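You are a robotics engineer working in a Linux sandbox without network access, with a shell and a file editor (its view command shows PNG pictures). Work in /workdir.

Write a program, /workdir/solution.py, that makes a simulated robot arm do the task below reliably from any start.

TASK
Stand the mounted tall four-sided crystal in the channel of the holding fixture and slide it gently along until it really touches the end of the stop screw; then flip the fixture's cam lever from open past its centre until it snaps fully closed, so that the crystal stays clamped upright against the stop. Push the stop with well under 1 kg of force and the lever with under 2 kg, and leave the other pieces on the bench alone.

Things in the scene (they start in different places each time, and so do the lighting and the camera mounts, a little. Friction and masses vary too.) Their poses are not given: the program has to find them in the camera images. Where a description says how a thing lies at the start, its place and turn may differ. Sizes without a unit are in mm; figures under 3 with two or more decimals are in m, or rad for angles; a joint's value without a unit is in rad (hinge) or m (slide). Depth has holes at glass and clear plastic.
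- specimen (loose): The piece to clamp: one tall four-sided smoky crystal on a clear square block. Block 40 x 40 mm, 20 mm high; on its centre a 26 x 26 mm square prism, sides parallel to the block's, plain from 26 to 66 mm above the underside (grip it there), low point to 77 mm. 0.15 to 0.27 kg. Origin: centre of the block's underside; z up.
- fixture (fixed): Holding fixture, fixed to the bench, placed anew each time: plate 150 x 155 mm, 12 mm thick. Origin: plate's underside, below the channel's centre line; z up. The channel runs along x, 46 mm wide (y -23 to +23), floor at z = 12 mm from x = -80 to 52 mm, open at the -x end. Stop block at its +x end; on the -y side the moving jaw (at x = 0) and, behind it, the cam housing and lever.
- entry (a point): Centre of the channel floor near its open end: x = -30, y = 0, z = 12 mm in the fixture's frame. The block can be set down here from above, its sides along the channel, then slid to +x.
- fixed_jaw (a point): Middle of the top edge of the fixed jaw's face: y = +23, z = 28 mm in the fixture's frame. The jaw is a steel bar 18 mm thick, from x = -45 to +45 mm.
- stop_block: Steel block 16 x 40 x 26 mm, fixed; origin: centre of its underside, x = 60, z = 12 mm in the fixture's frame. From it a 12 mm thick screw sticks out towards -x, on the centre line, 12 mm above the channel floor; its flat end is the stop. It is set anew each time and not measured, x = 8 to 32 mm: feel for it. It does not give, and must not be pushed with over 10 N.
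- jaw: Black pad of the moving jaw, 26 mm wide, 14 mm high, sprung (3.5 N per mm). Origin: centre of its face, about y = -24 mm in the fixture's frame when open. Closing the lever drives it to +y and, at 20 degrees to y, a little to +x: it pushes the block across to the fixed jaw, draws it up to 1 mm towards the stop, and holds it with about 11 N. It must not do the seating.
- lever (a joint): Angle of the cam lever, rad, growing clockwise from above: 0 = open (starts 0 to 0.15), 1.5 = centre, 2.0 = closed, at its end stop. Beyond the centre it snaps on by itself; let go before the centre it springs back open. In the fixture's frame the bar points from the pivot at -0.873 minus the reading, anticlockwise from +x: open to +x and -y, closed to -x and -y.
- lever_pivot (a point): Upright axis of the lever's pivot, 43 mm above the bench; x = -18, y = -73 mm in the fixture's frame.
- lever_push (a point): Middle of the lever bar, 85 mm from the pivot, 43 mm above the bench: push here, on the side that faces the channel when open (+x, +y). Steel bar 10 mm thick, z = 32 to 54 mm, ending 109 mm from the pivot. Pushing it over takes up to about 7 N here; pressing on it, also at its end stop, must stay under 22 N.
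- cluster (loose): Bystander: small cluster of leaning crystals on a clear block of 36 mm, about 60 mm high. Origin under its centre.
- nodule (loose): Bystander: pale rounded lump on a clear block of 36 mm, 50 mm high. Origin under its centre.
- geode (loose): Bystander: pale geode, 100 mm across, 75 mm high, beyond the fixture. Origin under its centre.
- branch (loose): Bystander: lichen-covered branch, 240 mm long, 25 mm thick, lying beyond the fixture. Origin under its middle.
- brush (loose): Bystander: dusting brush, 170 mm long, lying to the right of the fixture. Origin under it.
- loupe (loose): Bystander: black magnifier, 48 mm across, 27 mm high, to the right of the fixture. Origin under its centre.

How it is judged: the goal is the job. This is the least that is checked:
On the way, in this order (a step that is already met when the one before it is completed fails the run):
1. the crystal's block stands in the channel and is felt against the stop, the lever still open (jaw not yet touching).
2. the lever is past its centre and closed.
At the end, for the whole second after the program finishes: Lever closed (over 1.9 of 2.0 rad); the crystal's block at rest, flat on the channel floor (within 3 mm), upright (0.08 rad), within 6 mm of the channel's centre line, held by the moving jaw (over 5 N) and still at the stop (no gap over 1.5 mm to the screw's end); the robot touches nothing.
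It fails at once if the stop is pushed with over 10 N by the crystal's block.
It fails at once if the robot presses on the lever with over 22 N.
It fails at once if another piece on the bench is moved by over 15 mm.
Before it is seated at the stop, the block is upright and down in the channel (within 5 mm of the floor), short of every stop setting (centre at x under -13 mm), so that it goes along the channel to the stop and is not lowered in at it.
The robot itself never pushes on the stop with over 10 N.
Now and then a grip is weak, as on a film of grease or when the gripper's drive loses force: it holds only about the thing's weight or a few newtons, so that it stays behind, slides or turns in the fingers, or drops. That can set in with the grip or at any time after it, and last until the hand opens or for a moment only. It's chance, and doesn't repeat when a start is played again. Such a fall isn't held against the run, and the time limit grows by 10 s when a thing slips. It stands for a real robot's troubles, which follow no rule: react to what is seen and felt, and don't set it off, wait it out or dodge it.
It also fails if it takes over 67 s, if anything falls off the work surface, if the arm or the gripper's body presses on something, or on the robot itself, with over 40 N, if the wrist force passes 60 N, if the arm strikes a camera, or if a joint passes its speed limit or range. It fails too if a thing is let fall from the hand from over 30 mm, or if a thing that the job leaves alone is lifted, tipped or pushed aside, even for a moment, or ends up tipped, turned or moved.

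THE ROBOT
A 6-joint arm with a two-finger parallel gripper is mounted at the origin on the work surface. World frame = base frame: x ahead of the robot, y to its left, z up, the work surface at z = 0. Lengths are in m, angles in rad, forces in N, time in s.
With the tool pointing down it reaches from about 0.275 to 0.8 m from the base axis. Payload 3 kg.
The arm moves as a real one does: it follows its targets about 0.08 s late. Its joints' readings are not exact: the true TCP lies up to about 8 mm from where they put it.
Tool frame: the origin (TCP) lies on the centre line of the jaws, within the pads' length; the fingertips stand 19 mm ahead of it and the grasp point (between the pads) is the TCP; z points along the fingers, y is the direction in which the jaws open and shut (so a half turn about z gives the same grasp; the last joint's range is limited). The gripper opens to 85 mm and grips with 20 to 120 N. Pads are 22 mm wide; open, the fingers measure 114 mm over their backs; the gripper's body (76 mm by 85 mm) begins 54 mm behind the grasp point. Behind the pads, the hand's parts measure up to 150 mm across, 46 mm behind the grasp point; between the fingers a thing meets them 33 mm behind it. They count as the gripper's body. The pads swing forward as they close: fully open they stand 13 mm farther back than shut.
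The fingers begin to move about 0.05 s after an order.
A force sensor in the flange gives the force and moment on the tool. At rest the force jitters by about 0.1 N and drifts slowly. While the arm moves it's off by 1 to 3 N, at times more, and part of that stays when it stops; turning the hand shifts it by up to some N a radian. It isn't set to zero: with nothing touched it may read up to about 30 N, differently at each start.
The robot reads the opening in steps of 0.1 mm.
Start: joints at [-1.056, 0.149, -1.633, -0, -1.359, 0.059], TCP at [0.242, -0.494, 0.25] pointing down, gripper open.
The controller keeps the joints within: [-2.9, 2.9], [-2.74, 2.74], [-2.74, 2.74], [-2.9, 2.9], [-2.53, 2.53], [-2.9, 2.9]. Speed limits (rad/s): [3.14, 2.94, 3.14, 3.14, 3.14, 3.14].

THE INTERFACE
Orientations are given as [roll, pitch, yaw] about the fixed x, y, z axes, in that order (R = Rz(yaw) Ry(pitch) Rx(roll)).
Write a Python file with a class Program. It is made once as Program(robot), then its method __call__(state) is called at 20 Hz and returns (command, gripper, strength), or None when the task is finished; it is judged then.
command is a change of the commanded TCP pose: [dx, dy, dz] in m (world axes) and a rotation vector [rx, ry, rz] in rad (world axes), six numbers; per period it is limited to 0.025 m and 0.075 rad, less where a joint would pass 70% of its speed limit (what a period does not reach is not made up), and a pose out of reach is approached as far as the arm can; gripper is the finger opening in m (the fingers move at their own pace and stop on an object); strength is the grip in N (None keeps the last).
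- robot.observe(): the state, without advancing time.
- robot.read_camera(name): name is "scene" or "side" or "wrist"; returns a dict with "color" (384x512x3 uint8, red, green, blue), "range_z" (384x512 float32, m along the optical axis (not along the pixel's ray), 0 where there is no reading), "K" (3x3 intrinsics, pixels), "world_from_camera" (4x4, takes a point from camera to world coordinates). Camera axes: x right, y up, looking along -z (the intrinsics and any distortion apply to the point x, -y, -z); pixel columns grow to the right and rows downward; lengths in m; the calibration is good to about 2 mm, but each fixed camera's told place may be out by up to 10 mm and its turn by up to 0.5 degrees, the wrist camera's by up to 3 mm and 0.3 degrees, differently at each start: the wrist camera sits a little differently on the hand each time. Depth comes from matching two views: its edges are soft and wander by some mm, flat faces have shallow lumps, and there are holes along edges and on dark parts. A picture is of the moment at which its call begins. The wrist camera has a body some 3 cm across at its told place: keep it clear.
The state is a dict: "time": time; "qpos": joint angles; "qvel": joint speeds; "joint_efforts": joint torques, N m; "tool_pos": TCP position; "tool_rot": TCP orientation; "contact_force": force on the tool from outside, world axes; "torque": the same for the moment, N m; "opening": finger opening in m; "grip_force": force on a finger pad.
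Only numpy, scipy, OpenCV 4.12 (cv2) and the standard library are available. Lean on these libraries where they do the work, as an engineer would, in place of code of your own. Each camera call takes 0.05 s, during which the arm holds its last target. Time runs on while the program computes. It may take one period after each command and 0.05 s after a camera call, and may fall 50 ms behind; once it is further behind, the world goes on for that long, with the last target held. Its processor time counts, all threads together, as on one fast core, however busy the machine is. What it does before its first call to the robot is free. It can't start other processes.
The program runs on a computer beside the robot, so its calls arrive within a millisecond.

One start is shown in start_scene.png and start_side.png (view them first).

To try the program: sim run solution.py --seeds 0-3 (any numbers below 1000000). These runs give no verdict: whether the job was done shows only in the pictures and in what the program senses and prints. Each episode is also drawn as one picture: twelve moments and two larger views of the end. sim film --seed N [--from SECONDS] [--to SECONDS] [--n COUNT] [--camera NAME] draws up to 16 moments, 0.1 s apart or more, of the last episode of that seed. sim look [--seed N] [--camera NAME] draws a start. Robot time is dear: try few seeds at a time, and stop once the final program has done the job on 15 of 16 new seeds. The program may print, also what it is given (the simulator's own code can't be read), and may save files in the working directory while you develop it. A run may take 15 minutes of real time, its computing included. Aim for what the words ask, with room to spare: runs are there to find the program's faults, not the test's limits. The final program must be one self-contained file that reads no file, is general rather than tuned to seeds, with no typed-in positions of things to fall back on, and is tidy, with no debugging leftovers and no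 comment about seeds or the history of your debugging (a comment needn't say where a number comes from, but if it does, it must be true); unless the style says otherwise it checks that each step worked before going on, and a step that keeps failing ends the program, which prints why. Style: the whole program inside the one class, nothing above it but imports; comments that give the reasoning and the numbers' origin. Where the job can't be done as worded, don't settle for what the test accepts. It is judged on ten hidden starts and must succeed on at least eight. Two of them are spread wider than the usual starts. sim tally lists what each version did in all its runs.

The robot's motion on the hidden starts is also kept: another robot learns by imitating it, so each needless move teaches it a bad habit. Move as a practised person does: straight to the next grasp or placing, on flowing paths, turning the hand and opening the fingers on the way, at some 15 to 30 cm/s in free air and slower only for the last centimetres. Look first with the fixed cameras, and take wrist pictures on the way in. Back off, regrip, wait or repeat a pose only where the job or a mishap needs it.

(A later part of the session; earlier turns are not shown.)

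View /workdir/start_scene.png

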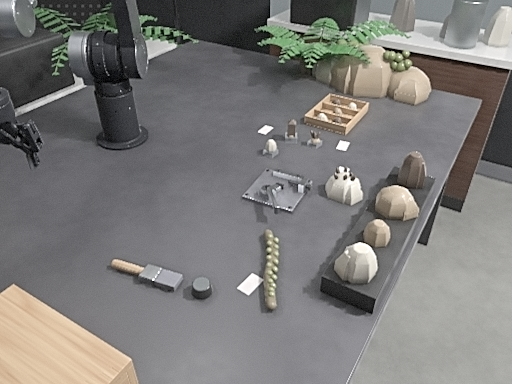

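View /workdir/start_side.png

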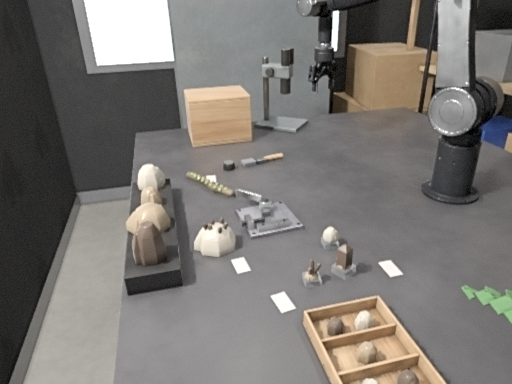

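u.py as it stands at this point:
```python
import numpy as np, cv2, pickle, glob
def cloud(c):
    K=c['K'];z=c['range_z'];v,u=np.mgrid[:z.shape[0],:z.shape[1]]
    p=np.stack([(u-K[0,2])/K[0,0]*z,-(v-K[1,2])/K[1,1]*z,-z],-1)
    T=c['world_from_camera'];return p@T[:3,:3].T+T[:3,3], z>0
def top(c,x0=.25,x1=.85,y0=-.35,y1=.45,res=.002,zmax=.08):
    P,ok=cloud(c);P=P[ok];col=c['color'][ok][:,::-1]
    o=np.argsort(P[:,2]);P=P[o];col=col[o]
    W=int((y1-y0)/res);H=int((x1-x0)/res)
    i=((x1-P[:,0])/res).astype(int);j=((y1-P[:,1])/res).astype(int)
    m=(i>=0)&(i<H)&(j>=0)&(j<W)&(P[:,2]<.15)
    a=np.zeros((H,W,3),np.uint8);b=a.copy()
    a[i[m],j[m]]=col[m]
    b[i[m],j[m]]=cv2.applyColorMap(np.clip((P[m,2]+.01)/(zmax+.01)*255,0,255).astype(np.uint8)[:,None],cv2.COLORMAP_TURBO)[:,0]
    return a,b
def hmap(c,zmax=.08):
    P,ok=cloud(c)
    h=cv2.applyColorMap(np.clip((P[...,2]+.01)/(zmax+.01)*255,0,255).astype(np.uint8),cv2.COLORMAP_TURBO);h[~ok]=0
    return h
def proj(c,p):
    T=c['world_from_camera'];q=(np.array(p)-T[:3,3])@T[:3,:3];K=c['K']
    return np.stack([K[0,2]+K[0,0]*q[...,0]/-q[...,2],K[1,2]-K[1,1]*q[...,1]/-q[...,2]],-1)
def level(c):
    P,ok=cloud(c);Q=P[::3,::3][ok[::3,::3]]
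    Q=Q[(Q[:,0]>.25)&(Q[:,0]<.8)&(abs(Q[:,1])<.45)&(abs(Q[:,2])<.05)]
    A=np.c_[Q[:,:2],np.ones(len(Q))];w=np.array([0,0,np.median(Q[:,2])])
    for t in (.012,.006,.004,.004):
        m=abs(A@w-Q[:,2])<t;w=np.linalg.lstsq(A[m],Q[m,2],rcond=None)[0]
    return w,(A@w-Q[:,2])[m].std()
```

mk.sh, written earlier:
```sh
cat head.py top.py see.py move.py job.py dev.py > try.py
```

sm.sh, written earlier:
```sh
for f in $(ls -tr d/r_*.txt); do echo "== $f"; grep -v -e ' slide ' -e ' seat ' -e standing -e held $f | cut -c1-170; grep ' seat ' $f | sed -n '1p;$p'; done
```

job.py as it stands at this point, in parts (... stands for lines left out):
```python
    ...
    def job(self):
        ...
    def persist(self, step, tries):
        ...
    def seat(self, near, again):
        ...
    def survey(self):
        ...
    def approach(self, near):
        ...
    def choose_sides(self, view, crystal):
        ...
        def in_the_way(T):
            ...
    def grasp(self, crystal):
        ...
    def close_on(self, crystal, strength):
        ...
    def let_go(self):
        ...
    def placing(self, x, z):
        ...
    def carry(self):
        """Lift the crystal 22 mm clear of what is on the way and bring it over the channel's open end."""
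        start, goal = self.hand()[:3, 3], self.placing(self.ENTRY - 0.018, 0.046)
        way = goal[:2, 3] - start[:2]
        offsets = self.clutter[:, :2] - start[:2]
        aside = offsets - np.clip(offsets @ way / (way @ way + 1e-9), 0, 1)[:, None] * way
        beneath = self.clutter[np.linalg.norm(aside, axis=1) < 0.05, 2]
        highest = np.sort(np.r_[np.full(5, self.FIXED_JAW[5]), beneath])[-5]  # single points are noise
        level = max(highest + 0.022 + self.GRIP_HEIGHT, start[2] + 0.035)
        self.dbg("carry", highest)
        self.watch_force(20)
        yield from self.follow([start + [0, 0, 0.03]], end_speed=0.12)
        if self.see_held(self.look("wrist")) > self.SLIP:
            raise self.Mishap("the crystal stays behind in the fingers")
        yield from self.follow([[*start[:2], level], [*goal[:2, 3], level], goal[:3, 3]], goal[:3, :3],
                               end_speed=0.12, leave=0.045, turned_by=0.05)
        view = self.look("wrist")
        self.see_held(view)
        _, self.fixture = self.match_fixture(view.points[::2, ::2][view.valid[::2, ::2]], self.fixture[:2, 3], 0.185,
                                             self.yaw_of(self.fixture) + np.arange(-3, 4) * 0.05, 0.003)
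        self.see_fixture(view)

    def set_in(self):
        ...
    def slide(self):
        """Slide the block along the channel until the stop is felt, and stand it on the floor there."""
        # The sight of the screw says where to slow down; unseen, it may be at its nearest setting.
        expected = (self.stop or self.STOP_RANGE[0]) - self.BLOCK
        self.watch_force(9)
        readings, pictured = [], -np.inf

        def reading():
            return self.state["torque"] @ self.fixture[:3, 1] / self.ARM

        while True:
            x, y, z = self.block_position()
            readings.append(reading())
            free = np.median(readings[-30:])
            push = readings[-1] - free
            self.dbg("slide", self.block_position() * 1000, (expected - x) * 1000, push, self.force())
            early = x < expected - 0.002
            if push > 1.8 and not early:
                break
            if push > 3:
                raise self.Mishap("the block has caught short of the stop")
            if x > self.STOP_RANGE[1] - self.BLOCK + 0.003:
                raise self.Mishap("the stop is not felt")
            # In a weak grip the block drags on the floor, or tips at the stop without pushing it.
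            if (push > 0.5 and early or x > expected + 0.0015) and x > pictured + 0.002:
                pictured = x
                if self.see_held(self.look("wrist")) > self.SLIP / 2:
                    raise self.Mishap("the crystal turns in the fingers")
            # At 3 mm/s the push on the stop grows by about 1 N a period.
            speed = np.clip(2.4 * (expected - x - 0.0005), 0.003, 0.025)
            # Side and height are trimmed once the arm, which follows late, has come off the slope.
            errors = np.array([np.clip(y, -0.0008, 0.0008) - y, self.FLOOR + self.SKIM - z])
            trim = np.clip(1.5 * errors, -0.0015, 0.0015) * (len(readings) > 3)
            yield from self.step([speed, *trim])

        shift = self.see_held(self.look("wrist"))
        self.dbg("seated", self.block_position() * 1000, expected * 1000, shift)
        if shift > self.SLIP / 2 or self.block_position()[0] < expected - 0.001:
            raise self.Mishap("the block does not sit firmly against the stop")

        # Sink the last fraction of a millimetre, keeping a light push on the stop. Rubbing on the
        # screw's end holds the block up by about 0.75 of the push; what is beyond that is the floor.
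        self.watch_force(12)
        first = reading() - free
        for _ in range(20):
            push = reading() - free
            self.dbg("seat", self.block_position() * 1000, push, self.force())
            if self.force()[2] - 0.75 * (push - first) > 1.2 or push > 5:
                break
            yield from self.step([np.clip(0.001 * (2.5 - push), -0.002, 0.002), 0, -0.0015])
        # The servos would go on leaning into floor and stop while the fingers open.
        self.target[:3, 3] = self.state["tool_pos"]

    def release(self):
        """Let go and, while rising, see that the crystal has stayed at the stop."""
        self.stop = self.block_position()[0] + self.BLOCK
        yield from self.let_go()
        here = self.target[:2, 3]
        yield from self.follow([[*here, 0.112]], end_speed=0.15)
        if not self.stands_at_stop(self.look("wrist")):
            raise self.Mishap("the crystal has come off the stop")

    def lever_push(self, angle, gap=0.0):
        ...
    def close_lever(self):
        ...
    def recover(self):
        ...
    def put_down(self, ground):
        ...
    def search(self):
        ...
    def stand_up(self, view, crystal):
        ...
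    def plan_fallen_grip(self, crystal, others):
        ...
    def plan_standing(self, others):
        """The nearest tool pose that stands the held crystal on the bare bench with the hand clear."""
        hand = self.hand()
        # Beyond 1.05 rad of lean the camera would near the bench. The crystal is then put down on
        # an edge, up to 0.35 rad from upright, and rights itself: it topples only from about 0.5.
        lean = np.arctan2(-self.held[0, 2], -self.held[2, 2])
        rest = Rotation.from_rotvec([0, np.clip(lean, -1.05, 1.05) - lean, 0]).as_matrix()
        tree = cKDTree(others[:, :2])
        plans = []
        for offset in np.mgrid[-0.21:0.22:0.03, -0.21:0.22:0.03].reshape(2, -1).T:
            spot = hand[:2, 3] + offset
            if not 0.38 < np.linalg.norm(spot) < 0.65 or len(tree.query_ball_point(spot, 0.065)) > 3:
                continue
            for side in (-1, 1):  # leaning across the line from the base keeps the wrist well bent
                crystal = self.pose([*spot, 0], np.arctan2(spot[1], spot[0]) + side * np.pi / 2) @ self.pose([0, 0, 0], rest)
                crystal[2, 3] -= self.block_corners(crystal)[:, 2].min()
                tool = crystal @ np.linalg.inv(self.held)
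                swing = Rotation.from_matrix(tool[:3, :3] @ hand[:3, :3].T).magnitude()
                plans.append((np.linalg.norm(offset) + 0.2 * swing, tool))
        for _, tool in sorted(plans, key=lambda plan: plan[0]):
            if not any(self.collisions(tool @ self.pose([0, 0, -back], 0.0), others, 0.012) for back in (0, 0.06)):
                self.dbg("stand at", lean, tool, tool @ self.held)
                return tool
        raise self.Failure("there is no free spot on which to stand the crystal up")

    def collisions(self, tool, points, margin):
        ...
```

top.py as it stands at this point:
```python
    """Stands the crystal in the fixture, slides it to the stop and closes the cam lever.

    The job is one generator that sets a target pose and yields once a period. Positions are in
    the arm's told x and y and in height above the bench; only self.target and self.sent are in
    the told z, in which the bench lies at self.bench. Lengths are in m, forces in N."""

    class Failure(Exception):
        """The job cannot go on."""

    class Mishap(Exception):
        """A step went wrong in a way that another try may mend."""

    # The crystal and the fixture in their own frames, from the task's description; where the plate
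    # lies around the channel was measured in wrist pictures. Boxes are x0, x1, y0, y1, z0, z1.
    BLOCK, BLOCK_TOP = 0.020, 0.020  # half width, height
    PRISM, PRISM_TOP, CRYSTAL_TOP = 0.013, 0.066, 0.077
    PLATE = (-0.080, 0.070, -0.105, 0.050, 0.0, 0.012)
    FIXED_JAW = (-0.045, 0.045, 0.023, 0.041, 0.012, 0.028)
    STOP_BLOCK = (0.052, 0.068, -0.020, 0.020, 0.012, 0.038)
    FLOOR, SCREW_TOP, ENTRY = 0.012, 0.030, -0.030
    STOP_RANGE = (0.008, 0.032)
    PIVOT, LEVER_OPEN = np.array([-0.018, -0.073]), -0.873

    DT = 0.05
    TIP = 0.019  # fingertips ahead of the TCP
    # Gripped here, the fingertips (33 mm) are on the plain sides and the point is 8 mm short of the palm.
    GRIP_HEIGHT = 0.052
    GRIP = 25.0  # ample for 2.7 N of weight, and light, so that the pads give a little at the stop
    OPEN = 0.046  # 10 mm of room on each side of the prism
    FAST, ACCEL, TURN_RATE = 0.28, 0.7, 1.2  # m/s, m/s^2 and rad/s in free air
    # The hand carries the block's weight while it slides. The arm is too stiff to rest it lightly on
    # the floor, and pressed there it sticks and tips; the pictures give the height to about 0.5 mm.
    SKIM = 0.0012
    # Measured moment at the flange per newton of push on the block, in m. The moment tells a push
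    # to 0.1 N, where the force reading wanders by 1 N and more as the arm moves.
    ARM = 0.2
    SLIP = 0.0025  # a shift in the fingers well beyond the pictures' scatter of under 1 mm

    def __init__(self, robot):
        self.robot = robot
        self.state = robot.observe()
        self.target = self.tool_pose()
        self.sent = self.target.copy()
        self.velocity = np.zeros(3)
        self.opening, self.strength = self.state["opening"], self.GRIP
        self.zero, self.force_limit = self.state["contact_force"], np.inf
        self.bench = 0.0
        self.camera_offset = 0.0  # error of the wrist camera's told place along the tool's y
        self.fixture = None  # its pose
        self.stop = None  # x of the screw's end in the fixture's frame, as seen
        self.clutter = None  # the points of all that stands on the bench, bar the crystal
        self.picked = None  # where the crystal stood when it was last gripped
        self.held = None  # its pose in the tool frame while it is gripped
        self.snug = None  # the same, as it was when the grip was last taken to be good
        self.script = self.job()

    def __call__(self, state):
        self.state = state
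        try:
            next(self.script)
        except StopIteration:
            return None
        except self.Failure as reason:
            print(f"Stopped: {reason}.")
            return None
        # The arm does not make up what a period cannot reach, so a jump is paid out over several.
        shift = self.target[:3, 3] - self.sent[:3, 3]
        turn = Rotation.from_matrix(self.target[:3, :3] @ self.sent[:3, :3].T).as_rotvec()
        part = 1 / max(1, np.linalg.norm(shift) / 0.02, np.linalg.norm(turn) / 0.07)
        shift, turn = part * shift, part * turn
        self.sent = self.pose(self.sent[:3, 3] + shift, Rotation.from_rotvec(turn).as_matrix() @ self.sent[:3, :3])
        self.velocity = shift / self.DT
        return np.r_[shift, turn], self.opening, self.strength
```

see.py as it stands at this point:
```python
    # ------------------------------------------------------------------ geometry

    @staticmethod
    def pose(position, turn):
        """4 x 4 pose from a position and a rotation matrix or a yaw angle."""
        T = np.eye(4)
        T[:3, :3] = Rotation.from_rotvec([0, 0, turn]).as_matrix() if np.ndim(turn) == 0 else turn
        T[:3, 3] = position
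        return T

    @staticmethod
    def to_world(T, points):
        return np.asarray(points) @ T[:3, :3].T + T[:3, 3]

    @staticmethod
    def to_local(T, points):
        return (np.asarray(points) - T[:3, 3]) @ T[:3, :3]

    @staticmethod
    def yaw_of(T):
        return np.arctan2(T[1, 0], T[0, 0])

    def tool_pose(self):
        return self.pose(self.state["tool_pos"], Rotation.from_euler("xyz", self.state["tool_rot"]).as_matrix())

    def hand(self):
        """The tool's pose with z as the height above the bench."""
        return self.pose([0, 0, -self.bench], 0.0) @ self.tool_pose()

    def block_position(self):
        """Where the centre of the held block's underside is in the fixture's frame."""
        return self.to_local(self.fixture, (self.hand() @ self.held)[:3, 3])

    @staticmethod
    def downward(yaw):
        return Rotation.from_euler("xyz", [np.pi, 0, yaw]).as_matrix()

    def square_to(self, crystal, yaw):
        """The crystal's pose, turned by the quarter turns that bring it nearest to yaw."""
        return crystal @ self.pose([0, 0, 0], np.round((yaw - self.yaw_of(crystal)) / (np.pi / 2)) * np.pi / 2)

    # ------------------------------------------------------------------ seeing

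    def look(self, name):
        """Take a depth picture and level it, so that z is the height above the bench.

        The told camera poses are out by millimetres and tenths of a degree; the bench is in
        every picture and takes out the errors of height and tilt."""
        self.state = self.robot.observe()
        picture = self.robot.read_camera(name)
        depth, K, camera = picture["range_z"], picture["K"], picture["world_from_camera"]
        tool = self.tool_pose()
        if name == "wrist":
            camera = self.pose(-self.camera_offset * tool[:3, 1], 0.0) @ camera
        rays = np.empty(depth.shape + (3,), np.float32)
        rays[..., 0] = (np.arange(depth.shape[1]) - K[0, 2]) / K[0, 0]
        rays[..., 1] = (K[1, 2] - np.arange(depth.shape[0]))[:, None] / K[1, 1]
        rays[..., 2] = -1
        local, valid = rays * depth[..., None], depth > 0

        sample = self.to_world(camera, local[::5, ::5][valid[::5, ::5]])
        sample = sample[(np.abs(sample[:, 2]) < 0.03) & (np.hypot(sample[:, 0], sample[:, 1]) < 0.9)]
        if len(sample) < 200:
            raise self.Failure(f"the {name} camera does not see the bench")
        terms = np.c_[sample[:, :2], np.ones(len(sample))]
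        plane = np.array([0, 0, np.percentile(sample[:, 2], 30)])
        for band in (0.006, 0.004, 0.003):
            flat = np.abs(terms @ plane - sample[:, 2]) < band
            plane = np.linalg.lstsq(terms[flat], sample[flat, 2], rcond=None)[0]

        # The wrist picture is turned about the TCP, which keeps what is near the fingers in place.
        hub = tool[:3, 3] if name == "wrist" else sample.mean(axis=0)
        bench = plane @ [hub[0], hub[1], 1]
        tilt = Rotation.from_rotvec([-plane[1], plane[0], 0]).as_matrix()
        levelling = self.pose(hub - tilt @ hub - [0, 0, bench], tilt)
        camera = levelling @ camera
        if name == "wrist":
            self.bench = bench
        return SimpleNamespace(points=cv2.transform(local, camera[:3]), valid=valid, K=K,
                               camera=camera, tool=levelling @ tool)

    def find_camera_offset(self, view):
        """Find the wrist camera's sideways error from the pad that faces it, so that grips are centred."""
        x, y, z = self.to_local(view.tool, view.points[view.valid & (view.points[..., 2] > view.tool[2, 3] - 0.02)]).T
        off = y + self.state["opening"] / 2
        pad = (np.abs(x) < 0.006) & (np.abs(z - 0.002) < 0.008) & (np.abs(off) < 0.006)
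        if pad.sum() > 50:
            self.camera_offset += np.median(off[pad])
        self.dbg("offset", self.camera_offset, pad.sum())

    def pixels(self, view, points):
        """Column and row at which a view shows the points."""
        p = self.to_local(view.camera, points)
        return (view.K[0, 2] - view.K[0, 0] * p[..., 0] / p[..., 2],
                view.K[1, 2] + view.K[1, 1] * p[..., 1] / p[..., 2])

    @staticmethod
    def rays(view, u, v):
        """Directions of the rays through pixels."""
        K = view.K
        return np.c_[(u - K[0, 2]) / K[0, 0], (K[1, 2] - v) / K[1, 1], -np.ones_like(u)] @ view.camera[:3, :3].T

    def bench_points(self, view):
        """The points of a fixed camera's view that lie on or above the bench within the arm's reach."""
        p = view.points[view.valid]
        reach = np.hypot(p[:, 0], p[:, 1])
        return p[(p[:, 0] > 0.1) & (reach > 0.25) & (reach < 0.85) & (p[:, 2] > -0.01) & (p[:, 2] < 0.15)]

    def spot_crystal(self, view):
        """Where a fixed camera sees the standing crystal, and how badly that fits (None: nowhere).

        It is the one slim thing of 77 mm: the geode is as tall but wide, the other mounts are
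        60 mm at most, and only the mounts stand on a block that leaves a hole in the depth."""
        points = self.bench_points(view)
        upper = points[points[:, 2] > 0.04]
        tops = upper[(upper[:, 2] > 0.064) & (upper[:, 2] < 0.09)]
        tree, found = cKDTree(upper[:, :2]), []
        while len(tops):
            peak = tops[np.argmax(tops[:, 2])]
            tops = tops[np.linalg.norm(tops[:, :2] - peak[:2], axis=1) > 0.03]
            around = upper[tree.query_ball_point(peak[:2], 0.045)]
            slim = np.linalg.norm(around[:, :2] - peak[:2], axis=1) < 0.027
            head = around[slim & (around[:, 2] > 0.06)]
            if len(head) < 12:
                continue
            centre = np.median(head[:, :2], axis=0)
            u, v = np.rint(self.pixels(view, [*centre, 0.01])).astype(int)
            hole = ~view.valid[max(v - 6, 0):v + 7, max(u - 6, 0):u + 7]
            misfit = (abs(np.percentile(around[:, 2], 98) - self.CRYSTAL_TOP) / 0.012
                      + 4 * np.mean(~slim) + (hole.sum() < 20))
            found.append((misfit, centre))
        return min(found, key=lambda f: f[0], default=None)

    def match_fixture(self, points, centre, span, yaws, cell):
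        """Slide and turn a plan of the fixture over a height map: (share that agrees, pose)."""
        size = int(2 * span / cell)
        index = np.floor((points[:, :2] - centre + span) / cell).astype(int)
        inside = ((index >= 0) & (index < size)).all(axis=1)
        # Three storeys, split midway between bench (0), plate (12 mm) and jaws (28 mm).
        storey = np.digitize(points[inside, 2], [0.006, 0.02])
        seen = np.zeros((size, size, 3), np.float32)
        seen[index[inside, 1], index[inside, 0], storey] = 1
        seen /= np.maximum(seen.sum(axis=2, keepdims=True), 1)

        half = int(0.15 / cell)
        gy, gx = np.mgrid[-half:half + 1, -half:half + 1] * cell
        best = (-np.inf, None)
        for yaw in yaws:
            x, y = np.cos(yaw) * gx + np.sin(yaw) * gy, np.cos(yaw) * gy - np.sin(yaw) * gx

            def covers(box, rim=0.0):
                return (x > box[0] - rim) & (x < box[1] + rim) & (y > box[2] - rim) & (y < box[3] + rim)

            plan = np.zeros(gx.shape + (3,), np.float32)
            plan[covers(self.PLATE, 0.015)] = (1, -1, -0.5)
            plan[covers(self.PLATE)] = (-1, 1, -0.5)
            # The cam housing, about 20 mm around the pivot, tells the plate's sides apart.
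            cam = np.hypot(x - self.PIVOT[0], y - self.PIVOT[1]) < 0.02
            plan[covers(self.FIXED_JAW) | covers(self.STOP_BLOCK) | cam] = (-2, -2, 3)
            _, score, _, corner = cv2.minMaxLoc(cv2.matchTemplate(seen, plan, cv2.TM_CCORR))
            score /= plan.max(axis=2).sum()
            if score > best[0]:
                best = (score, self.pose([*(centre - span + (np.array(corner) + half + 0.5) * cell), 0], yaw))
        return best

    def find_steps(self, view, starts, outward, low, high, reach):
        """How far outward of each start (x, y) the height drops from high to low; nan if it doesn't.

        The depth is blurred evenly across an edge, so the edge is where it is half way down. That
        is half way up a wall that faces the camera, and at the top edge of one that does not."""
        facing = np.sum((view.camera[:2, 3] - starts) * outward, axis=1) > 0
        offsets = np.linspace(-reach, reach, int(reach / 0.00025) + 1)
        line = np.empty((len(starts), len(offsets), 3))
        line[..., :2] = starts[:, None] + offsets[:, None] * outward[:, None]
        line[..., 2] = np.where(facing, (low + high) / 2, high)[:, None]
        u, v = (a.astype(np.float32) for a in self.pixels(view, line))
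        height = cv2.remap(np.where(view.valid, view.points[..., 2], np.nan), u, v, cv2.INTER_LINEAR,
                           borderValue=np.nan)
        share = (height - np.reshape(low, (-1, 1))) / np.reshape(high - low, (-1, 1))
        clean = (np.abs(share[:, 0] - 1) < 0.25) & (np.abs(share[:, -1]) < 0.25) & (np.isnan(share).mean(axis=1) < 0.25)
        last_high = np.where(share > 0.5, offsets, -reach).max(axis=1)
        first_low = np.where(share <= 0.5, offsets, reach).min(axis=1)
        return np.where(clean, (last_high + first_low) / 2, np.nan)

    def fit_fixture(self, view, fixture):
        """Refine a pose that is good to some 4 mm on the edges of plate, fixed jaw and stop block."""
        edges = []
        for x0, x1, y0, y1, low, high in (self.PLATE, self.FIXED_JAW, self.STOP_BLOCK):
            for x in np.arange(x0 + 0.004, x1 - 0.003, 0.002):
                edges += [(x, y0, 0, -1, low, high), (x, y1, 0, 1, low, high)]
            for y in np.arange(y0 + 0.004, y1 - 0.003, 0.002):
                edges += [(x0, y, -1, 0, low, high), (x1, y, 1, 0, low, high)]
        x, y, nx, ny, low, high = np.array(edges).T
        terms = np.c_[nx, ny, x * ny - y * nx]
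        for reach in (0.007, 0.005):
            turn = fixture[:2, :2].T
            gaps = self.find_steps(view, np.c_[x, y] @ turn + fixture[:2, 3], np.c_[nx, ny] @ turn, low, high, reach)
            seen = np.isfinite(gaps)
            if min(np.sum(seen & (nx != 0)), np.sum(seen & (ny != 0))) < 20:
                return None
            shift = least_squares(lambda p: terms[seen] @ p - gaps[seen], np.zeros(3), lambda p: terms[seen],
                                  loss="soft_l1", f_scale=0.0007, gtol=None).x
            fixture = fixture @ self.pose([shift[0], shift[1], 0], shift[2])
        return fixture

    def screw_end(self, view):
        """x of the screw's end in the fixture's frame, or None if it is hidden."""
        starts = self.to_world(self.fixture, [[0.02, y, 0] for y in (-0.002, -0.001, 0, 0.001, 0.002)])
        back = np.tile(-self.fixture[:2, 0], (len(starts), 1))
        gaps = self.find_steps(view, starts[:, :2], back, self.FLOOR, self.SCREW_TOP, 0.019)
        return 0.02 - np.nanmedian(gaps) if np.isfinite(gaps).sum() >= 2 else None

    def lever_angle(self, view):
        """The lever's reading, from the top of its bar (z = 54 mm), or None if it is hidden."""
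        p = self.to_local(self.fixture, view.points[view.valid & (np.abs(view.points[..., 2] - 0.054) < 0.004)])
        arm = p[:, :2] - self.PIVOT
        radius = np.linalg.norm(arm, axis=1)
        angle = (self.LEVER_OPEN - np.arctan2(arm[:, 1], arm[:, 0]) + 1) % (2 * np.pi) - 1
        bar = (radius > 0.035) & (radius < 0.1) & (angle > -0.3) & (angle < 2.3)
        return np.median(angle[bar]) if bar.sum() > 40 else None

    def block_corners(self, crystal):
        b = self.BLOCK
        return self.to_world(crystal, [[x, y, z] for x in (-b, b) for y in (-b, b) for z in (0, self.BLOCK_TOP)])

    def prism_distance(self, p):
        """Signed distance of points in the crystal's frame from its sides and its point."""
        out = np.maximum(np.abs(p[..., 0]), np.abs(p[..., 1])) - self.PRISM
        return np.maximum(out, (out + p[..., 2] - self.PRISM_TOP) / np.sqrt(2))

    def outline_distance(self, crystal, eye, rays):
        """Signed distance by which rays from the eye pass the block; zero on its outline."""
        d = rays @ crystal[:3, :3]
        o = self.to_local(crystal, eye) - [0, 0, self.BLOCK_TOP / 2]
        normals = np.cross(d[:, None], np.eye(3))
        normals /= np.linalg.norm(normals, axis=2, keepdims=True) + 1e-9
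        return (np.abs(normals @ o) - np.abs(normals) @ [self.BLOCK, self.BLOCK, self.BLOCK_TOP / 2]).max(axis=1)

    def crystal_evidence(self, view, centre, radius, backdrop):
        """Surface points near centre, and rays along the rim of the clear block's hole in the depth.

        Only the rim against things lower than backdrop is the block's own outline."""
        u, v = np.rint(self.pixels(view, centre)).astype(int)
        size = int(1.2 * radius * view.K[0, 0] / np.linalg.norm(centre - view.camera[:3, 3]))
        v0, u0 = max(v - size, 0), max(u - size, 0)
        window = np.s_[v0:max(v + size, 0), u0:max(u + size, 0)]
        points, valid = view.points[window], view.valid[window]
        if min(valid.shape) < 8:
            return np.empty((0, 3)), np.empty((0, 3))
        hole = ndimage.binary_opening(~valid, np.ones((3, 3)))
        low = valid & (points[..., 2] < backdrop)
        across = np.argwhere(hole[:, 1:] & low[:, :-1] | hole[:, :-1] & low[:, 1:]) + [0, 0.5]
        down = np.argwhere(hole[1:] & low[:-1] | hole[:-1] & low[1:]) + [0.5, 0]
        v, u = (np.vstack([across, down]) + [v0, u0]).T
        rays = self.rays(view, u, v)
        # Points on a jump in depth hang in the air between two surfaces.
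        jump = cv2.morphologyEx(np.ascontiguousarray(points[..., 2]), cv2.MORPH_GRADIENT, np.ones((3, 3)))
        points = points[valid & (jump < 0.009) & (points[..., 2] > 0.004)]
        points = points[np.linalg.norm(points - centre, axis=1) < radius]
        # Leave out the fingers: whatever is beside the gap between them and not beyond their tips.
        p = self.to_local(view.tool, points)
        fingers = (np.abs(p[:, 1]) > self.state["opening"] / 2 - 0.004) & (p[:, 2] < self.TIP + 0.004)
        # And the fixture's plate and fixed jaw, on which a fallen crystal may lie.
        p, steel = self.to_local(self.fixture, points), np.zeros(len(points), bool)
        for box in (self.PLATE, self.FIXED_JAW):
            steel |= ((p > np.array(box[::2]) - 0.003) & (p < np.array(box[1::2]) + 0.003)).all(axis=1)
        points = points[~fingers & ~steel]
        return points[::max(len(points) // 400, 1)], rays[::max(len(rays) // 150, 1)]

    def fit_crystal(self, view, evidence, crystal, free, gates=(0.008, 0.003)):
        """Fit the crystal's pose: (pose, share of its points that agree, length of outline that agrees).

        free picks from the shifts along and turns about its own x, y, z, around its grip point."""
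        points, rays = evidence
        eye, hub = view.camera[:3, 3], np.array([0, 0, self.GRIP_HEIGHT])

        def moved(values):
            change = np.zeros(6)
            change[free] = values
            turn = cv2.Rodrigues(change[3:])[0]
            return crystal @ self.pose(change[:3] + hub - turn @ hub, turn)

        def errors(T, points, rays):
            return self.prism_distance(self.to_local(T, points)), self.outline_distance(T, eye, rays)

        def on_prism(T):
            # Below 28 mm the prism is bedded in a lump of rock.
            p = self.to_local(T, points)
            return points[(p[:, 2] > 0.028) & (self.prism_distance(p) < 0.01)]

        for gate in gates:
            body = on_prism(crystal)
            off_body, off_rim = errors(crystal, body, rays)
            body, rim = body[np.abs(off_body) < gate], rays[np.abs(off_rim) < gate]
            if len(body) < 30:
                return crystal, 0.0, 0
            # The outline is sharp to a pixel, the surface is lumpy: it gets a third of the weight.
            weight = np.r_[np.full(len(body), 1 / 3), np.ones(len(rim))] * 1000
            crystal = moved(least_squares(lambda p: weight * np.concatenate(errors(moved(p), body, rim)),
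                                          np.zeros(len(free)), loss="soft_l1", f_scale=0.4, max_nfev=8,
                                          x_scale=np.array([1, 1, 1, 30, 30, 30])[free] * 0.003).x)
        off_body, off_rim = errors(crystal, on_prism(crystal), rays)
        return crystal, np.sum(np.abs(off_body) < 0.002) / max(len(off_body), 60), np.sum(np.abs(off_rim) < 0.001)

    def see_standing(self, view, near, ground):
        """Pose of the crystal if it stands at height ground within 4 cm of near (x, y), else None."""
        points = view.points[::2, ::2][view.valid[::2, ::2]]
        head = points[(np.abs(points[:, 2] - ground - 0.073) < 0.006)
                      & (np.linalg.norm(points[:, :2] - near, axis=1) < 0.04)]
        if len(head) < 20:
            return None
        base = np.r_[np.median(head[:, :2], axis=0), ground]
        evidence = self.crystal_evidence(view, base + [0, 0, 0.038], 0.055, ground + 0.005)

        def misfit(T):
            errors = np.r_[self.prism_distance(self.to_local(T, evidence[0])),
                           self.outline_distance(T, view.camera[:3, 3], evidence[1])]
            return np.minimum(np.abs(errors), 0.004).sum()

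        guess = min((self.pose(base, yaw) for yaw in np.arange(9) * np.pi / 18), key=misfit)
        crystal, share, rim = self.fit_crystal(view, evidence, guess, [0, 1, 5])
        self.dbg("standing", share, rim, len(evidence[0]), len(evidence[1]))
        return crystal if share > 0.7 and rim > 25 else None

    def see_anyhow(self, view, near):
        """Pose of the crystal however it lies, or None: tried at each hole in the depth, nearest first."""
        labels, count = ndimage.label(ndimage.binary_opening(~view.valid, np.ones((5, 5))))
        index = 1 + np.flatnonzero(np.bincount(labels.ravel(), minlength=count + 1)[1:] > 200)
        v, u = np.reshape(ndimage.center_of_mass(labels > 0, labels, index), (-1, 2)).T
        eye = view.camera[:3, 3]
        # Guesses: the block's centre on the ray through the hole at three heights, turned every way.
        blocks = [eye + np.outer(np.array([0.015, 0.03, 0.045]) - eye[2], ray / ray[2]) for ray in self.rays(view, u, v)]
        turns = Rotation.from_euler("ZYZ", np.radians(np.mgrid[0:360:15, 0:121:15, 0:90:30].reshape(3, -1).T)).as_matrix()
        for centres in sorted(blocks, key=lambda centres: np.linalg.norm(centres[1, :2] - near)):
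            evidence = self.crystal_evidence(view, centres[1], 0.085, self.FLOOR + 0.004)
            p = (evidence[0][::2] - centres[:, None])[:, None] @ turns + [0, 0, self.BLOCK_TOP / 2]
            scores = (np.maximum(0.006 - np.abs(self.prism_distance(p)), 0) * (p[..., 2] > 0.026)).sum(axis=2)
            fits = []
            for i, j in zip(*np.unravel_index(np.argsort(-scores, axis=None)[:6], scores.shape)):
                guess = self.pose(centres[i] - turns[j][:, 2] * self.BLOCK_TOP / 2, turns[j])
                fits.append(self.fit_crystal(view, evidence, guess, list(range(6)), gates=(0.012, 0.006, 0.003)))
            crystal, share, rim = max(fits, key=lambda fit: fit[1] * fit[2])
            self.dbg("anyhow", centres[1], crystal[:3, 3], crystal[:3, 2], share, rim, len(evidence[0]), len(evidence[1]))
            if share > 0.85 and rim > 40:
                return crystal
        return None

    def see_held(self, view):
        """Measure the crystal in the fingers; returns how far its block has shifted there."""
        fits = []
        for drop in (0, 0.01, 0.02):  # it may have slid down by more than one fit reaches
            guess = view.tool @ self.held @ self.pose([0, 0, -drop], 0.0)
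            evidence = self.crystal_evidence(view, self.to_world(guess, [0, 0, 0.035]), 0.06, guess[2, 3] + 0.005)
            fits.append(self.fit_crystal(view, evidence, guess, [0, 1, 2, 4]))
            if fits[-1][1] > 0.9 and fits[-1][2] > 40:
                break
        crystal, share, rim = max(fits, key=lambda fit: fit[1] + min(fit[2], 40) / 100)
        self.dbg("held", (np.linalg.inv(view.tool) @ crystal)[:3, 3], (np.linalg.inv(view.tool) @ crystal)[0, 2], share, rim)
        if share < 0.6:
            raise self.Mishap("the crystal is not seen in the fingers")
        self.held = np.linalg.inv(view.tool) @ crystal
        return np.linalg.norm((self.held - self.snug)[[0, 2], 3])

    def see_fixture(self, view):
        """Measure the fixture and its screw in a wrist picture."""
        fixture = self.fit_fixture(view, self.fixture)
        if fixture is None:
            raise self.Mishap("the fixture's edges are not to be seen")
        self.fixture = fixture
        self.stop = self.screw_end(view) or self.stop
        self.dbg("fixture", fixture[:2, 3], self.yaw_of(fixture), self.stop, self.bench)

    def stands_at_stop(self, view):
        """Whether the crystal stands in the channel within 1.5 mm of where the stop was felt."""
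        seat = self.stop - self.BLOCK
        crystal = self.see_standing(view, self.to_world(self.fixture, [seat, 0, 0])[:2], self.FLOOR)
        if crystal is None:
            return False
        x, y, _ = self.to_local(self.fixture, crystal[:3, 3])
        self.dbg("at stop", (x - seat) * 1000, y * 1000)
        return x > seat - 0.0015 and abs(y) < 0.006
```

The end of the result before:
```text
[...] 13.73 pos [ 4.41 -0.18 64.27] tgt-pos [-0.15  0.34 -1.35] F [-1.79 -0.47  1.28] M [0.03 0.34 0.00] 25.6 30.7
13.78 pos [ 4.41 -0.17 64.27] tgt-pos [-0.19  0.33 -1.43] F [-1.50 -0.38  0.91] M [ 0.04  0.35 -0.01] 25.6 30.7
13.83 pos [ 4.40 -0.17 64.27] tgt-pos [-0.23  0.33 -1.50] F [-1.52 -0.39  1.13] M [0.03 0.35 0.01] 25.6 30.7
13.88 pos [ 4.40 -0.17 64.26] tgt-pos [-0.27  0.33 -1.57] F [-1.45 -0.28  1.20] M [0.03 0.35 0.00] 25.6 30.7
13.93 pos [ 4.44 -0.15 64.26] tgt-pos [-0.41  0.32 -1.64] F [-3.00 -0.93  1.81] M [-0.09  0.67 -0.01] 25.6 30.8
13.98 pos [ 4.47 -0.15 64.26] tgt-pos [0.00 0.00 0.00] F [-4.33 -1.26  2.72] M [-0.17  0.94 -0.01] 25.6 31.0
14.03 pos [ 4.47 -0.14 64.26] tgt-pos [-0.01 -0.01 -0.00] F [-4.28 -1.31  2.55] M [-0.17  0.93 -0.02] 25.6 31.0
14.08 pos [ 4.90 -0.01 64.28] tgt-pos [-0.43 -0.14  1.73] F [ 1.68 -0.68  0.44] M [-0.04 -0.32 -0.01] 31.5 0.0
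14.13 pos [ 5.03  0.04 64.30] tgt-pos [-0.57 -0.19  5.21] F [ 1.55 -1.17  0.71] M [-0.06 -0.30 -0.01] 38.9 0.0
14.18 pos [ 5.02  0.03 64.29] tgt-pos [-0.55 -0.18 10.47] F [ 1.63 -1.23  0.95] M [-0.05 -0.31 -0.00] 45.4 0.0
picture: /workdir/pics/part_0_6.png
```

```bash
cd /workdir; python3 - <<'E'
def rep(f,a,b):
    s=open(f).read();assert s.count(a)==1,(f,a,s.count(a));open(f,'w').write(s.replace(a,b))
s=open('job.py').read()
i=s.index('        # Sink the last');j=s.index('    def release')
open('job.py','w').write(s[:i]+s[j:])
rep('job.py','''        readings, pictured = [], -np.inf

        def reading():
            return self.state["torque"] @ self.fixture[:3, 1] / self.ARM

''','''        readings, pictured = [], -np.inf
''')
rep('job.py','''            readings.append(reading())
            free = np.median(readings[-30:])
            push = readings[-1] - free
''','''            readings.append(self.state["torque"] @ self.fixture[:3, 1] / self.ARM)
            push = readings[-1] - np.median(readings[-30:])
''')
rep('job.py','push > 1.8 and','push > 2.2 and')
rep('job.py','until the stop is felt, and stand it on the floor there.','until the stop is felt.')
rep('job.py','"""Let go and, while rising, see that the crystal has stayed at the stop."""','"""Let the block settle on the floor and, while rising, see that it has stayed at the stop."""')
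rep('top.py','GRIP = 25.0','GRIP = 22.0')
rep('see.py','''        crystal, share, rim = max(fits, key=lambda fit: fit[1] + min(fit[2], 40) / 100)
''','''        crystal, share, rim = max(fits, key=lambda fit: fit[1] + min(fit[2], 40) / 100)
        if share < 0.9:  # caught again by its very top, it can sit askew between the pads
            crystal, share, rim = self.fit_crystal(view, evidence, crystal, list(range(6)))
''')
E
sh mk.sh; cat > t3.py <<'E'
from u import *
exec(open('try.py').read())
d=pickle.load(open('d/r_9683.pkl','rb'))
class R:
    q=[]
    def read_camera(s,n): return s.q.pop(0)
    def observe(s): return s.q[0]['st'] if s.q else d['log'][0]
r=R();p=_P(r);p.dbg=lambda *a:print(*a)
r.q=d['pics'][:2];p.survey();p.fixture=d['fixture'];r.q=d['pics'][-1:];v=p.look('wrist')
c=p.see_anyhow(v,np.array([.45,.05]))
cr,g=p.plan_fallen_grip(c,p.clutter[:1]);p.held=np.linalg.inv(g)@cr;p.state=d['log'][-1];print(p.held)
oc=p.collisions
def col(t,pts,m):
    n=oc(t,pts,m);print(t[:3,3],n,oc(t,pts[:0],m));return n
p.collisions=col
im=np.zeros((900,1200),np.uint8);C=p.clutter;im[np.clip(899-(C[:,0]*1000).astype(int),0,899),np.clip(600-(C[:,1]*1000).astype(int),0,1199)]=255;cv2.imwrite('a.png',im)
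p.plan_standing(p.clutter)
E
python3 t3.py 2>&1 | head -40
```

View /workdir/a.png

```text
survey 0.50301385 [(np.float64(0.5436241519330116), array([0.5149, 0.2444], dtype=float32)), (np.float64(0.7665250518105247), array([0.5012, 0.2345], dtype=float32))]
anyhow [0.3868 0.0123 0.03  ] [0.3932 0.02   0.0217] [-0.7517 -0.6463 -0.1315] 0.9905660377358491 143 493 163
fallen grip 1.7026893318582894 0 9 [[ 0.6998  0.6533  0.2889  0.3532]
 [ 0.5964 -0.7569  0.2671 -0.0146]
 [ 0.3932 -0.0146 -0.9194  0.0257]
 [ 0.      0.      0.      1.    ]]
[[-0.2689 -0.     -0.9632  0.0471]
 [ 0.      1.      0.      0.    ]
 [ 0.9632 -0.     -0.2689  0.0246]
 [ 0.      0.      0.      1.    ]]
[0.3737 0.0959 0.0526] 200 200
[0.404  0.096  0.0526] 204 200
[0.372  0.1255 0.0526] 200 200
[0.4024 0.1256 0.0526] 200 200
[0.3704 0.155  0.0526] 211 200
[0.4948 0.0961 0.0526] 509 200
[ 0.3318 -0.208   0.0526] 2078 200
[0.3826 0.0499 0.0526] 1966 200
[0.4123 0.0498 0.0526] 2514 200
[0.525  0.0961 0.0526] 630 200
[0.3382 0.1841 0.0526] 224 200
[0.3689 0.1844 0.0526] 230 200
[0.3843 0.0803 0.0526] 2311 200
[0.5564 0.0663 0.0526] 569 200
[0.4139 0.0802 0.0526] 2577 200
[0.5237 0.1259 0.0526] 977 200
[0.5551 0.0962 0.0526] 613 200
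[0.3859 0.1108 0.0526] 2408 200
[0.3675 0.2138 0.0526] 256 200
[0.3368 0.2134 0.0526] 232 200
[0.5539 0.126  0.0526] 1180 200
[0.3581 0.1417 0.0526] 1955 200
[0.3874 0.1414 0.0526] 2069 200
[0.3595 0.1724 0.0526] 1578 200
[0.5016 0.0497 0.0526] 1774 200
[0.3888 0.172  0.0526] 1472 200
[0.5314 0.0497 0.0526] 1099 200
[0.5326 0.0799 0.0526] 777 200
[0.56   0.0195 0.0526] 777 200
[0.5612 0.0496 0.0526] 551 200
```

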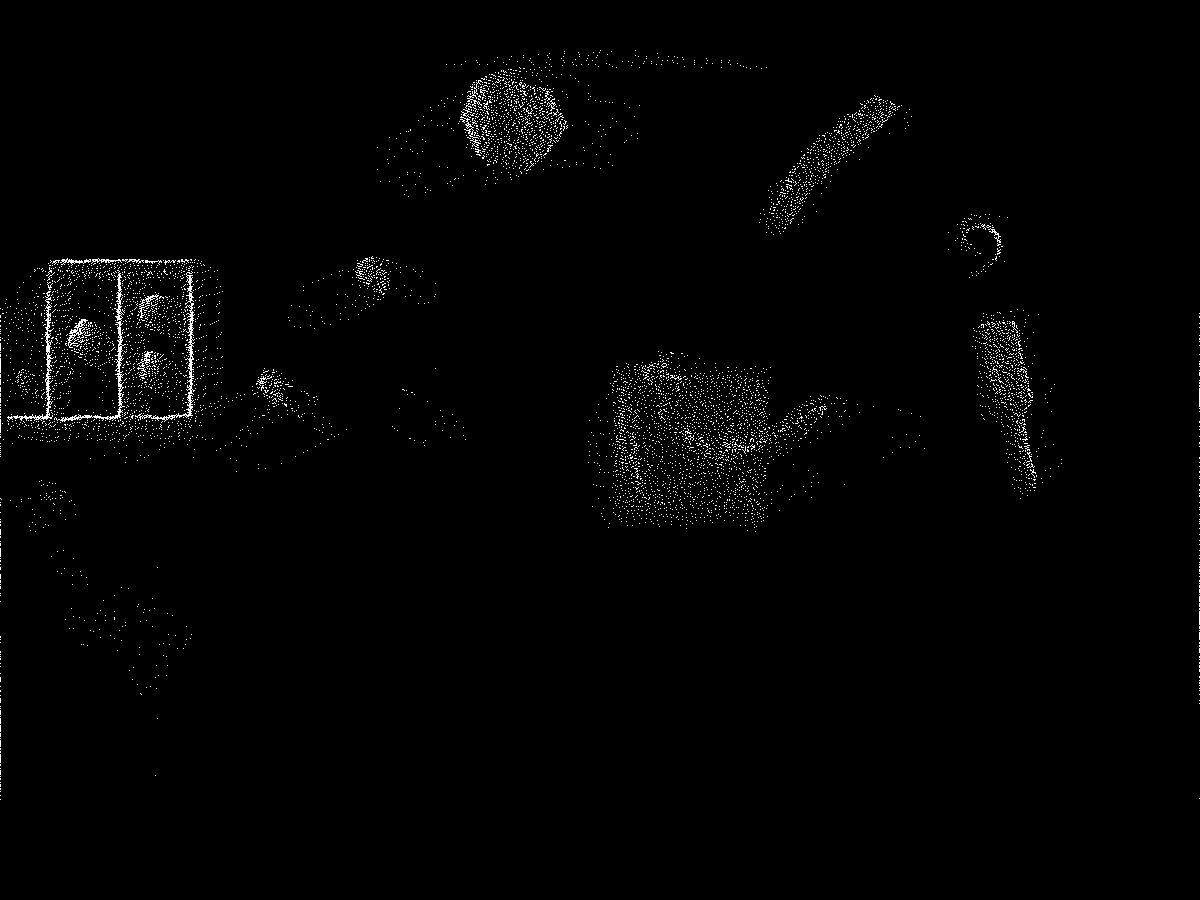

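```bash
cd /workdir; python3 - <<'E'
def rep(f,a,b):
    s=open(f).read();assert s.count(a)==1,(f,a,s.count(a));open(f,'w').write(s.replace(a,b))
rep('job.py','np.arctan2(-self.held[0, 2], -self.held[2, 2])','np.arctan2(-self.held[2, 0], -self.held[2, 2])')
rep('job.py','''goal[:3, :3],
                               end_speed=0.12''','''goal[:3, :3],
                               speed=0.22, end_speed=0.12''')
E
sh mk.sh; python3 t3.py 2>&1 | tail -12; rm d/r_*; for a in "0.14 4" "0.05 8" "0.08 9" "0.1 10"; do set -- $a; sed "s/^DROP=None/DROP=$1/" try.py > inj.py; sim run inj.py --seeds $2; done; sh sm.sh
```

```text
 [ 0.      1.      0.      0.    ]
 [ 0.9632 -0.     -0.2689  0.0246]
 [ 0.      0.      0.      1.    ]]
[0.3786 0.0708 0.058 ] 0 0
[0.3687 0.1219 0.0879] 0 0
stand at -1.2985847378400948 [[-0.0942  0.9819  0.1642  0.3786]
 [ 0.4886  0.1893 -0.8517  0.0708]
 [-0.8674 -0.     -0.4976  0.058 ]
 [ 0.      0.      0.      1.    ]] [[ 0.1835  0.9819  0.0466  0.3782]
 [-0.9517  0.1893 -0.2416  0.0729]
 [-0.246   0.      0.9693  0.0049]
 [ 0.      0.      0.      1.    ]]
seed 4: ran (31.57 s, 0.33 s of it while the program computed)
  peaks (forces smoothed over 0.04 s; joint_speed as a share of its limit): {'wrist_N': 9.17, 'joint_speed': 0.34}
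  printed:
    6.2 s: the crystal has left the fingers.
    The crystal is clamped against the stop.
    id 9683
seed 4 drawn, picture: /workdir/pics/film_25_4.png
1 run
seed 8: ran (22.77 s, 0.12 s of it while the program computed)
  peaks (forces smoothed over 0.04 s; joint_speed as a share of its limit): {'wrist_N': 40.73, 'joint_speed': 0.46}
  printed:
    7.4 s: the hand has met something.
    11.9 s: the block does not sit firmly against the stop.
    The crystal is clamped against the stop.
    id 237
seed 8 drawn, picture: /workdir/pics/film_26_8.png
1 run
seed 9: ran (37.56 s, 0.36 s of it while the program computed)
  peaks (forces smoothed over 0.04 s; joint_speed as a share of its limit): {'wrist_N': 9.1, 'joint_speed': 0.6}
  printed:
    6.8 s: the crystal is not seen in the fingers.
    7.0 s: the crystal is not seen in the fingers.
    7.1 s: the crystal has left the fingers.
    26.7 s: the crystal turns in the fingers.
    The crystal is clamped against the stop.
    id 4117
seed 9 drawn, picture: /workdir/pics/film_27_9.png
1 run
seed 10: ran (32.61 s, 0.36 s of it while the program computed)
  peaks (forces smoothed over 0.04 s; joint_speed as a share of its limit): {'wrist_N': 9.39, 'joint_speed': 0.41}
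  printed:
    7.4 s: the crystal is not seen in the fingers.
    7.5 s: the crystal has left the fingers.
    The crystal is clamped against the stop.
    id 2822
seed 10 drawn, picture: /workdir/pics/film_28_10.png
1 run
== d/r_9683.txt
0.05 survey 0.5030 [(np.float64(0.5436241519330116), array([0.5149, 0.2444], dtype=float32)), (np.float64(0.7665250518105247), array([0.5012, 0.2345], dtype=float32))]
3.08 offset 0.0014 256
3.08 sides 1 0
4.43 carry 0.0300
5.88 INJECT [-0.0008  0.136   0.0549]
6.23 MISHAP the crystal has left the fingers
7.28 anyhow [0.3897 0.0196 0.03  ] [0.3978 0.0237 0.0214] [-0.9387 -0.3213 -0.1252] 1.0000 141 449 150
7.28 fallen grip 1.6963 3 10 [[ 0.8859  0.325   0.331   0.3533]
 [ 0.3008 -0.9456  0.1237  0.0083]
 [ 0.3532 -0.01   -0.9355  0.0265]
 [ 0.      0.      0.      1.    ]]
10.38 stand at -1.3363 [[ 0.1899 -0.9245 -0.3305  0.3819]
 [-0.4599 -0.3812  0.802   0.1607]
 [-0.8674 -0.0003 -0.4976  0.0532]
 [ 0.      0.      0.      1.    ]] [[-0.3662 -0.9242 -0.1078  0.3829]
 [ 0.8866 -0.3818  0.261   0.1582]
 [-0.2824  0.      0.9593  0.0056]
 [ 0.      0.      0.      1.    ]]
19.68 offset 0.0013 264
19.68 sides 5 0
21.07 carry 0.0285
22.48 fixture [ 0.467  -0.0601] -0.0271 0.0182 0.0020
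22.88 fixture [ 0.4676 -0.06  ] -0.0250 0.0182 0.0022
25.77 seated [-1.3968  0.106  12.6882] -1.7500 0.0000
26.27 at stop -0.7828 0.5794
30.23 lever 1.9616
30.23 at stop 0.1073 2.5290
== d/r_237.txt
0.05 survey 0.4771 [(np.float64(0.32070066502281264), array([0.6427, 0.3113], dtype=float32)), (np.float64(0.9786068355099539), array([0.6543, 0.2991], dtype=float32))]
3.48 offset -0.0001 291
3.48 sides 2 0
5.08 carry 0.0308
6.97 INJECT [-0.0107  0.0494  0.0573]
7.03 fixture [0.5418 0.0233] 0.1243 0.0158 0.0054
7.42 MISHAP the hand has met something
7.58 carry 0.0291
7.92 fixture [0.5423 0.0229] 0.1266 0.0163 0.0052
8.47 fixture [0.5421 0.0231] 0.1271 0.0158 0.0050
11.88 seated [-3.33   -0.4027 12.8   ] -4.2500 0.0014
11.88 MISHAP the block does not sit firmly against the stop
13.28 carry 0.0317
13.78 fixture [0.5424 0.0237] 0.1245 0.0158 0.0057
14.22 fixture [0.5425 0.0229] 0.1274 0.0163 0.0052
16.98 seated [-3.6528 -0.2428 12.8154] -3.7500 0.0002
17.48 at stop -0.6737 -0.0309
21.43 lever 1.9530
21.43 at stop 0.8631 2.6737
== d/r_4117.txt
0.05 survey 0.4980 [(np.float64(0.383826100937674), array([0.5077, 0.2906], dtype=float32)), (np.float64(0.7054264988448169), array([0.4948, 0.281 ], dtype=float32))]
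3.23 offset 0.0022 272
3.23 sides 3 0
4.78 carry 0.0473
6.67 INJECT [-0.0318  0.0732  0.0731]
6.83 MISHAP the crystal is not seen in the fingers
7.03 MISHAP the crystal is not seen in the fingers
7.12 MISHAP the crystal has left the fingers
8.03 anyhow [0.3974 0.0497 0.03  ] [0.4048 0.0476 0.0216] [-0.9285  0.3493 -0.1259] 0.9976 160 473 245
8.03 fallen grip 1.6970 1 11 [[ 0.8687 -0.3512  0.3492  0.3496]
 [-0.3286 -0.9363 -0.1243  0.0683]
 [ 0.3706 -0.0068 -0.9288  0.0252]
 [ 0.      0.      0.      1.    ]]
11.31 stand at -1.3180 [[ 0.1484 -0.9541 -0.2602  0.4065]
 [-0.4749 -0.2995  0.8275  0.1321]
 [-0.8674  0.0008 -0.4976  0.0644]
 [ 0.      0.      0.      1.    ]] [[-0.2869 -0.9547 -0.0788  0.409 ]
 [ 0.9206 -0.2975  0.2528  0.1274]
 [-0.2648  0.      0.9643  0.0053]
 [ 0.      0.      0.      1.    ]]
20.26 offset 0.0023 270
20.26 sides 0 0
21.66 carry 0.0303
22.91 fixture [ 0.4828 -0.0615] 0.0179 0.0243 0.0050
23.36 fixture [ 0.4835 -0.0617] 0.0196 0.0248 0.0051
26.66 MISHAP the crystal turns in the fingers
27.56 carry 0.0353
28.16 fixture [ 0.4835 -0.0606] 0.0140 0.0248 0.0057
28.61 fixture [ 0.4836 -0.0615] 0.0215 0.0248 0.0052
31.76 seated [ 5.3973  0.1783 12.6151] 4.7500 0.0000
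32.26 at stop -1.1481 0.1991
36.21 lever 1.9624
36.21 at stop 0.3357 2.5171
== d/r_2822.txt
0.05 survey 0.5645 [(np.float64(0.2278237412373225), array([0.4643, 0.3663], dtype=float32)), (np.float64(0.5930106488557962), array([0.4723, 0.353 ], dtype=float32))]
3.48 offset -0.0009 197
3.48 sides 0 0
4.83 carry 0.0481
7.13 INJECT [-0.0646  0.0998  0.0736]
7.43 MISHAP the crystal is not seen in the fingers
7.53 MISHAP the crystal has left the fingers
8.43 anyhow [ 0.4141 -0.0448  0.03  ] [ 0.4226 -0.0436  0.0216] [-0.9917 -0.0058 -0.1287] 0.9974 147 511 223
8.43 fallen grip 1.6998 5 10 [[ 0.9381  0.0065  0.3462  0.3755]
 [ 0.0044 -1.      0.0068 -0.044 ]
 [ 0.3462 -0.0048 -0.9381  0.0266]
 [ 0.      0.      0.      1.    ]]
11.51 stand at -1.3474 [[-0.0404  0.9964  0.0748  0.5263]
 [ 0.4959  0.0849 -0.8642  0.0418]
 [-0.8674  0.0022 -0.4976  0.0536]
 [ 0.      0.      0.      1.    ]] [[ 0.0817  0.9963  0.025   0.525 ]
 [-0.9526  0.0854 -0.292   0.045 ]
 [-0.293  -0.      0.9561  0.0059]
 [ 0.      0.      0.      1.    ]]
21.11 offset -0.0009 215
21.11 sides 0 0
22.51 carry 0.0283
23.66 fixture [ 0.5035 -0.1287] -0.2194 0.0163 0.0031
24.16 fixture [ 0.5041 -0.1293] -0.2159 0.0173 0.0030
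26.76 seated [-2.9644 -0.1414 12.6327] -2.7500 0.0000
27.26 at stop -0.6849 -0.1549
31.26 lever 1.9610
31.26 at stop 0.7682 2.5910
```

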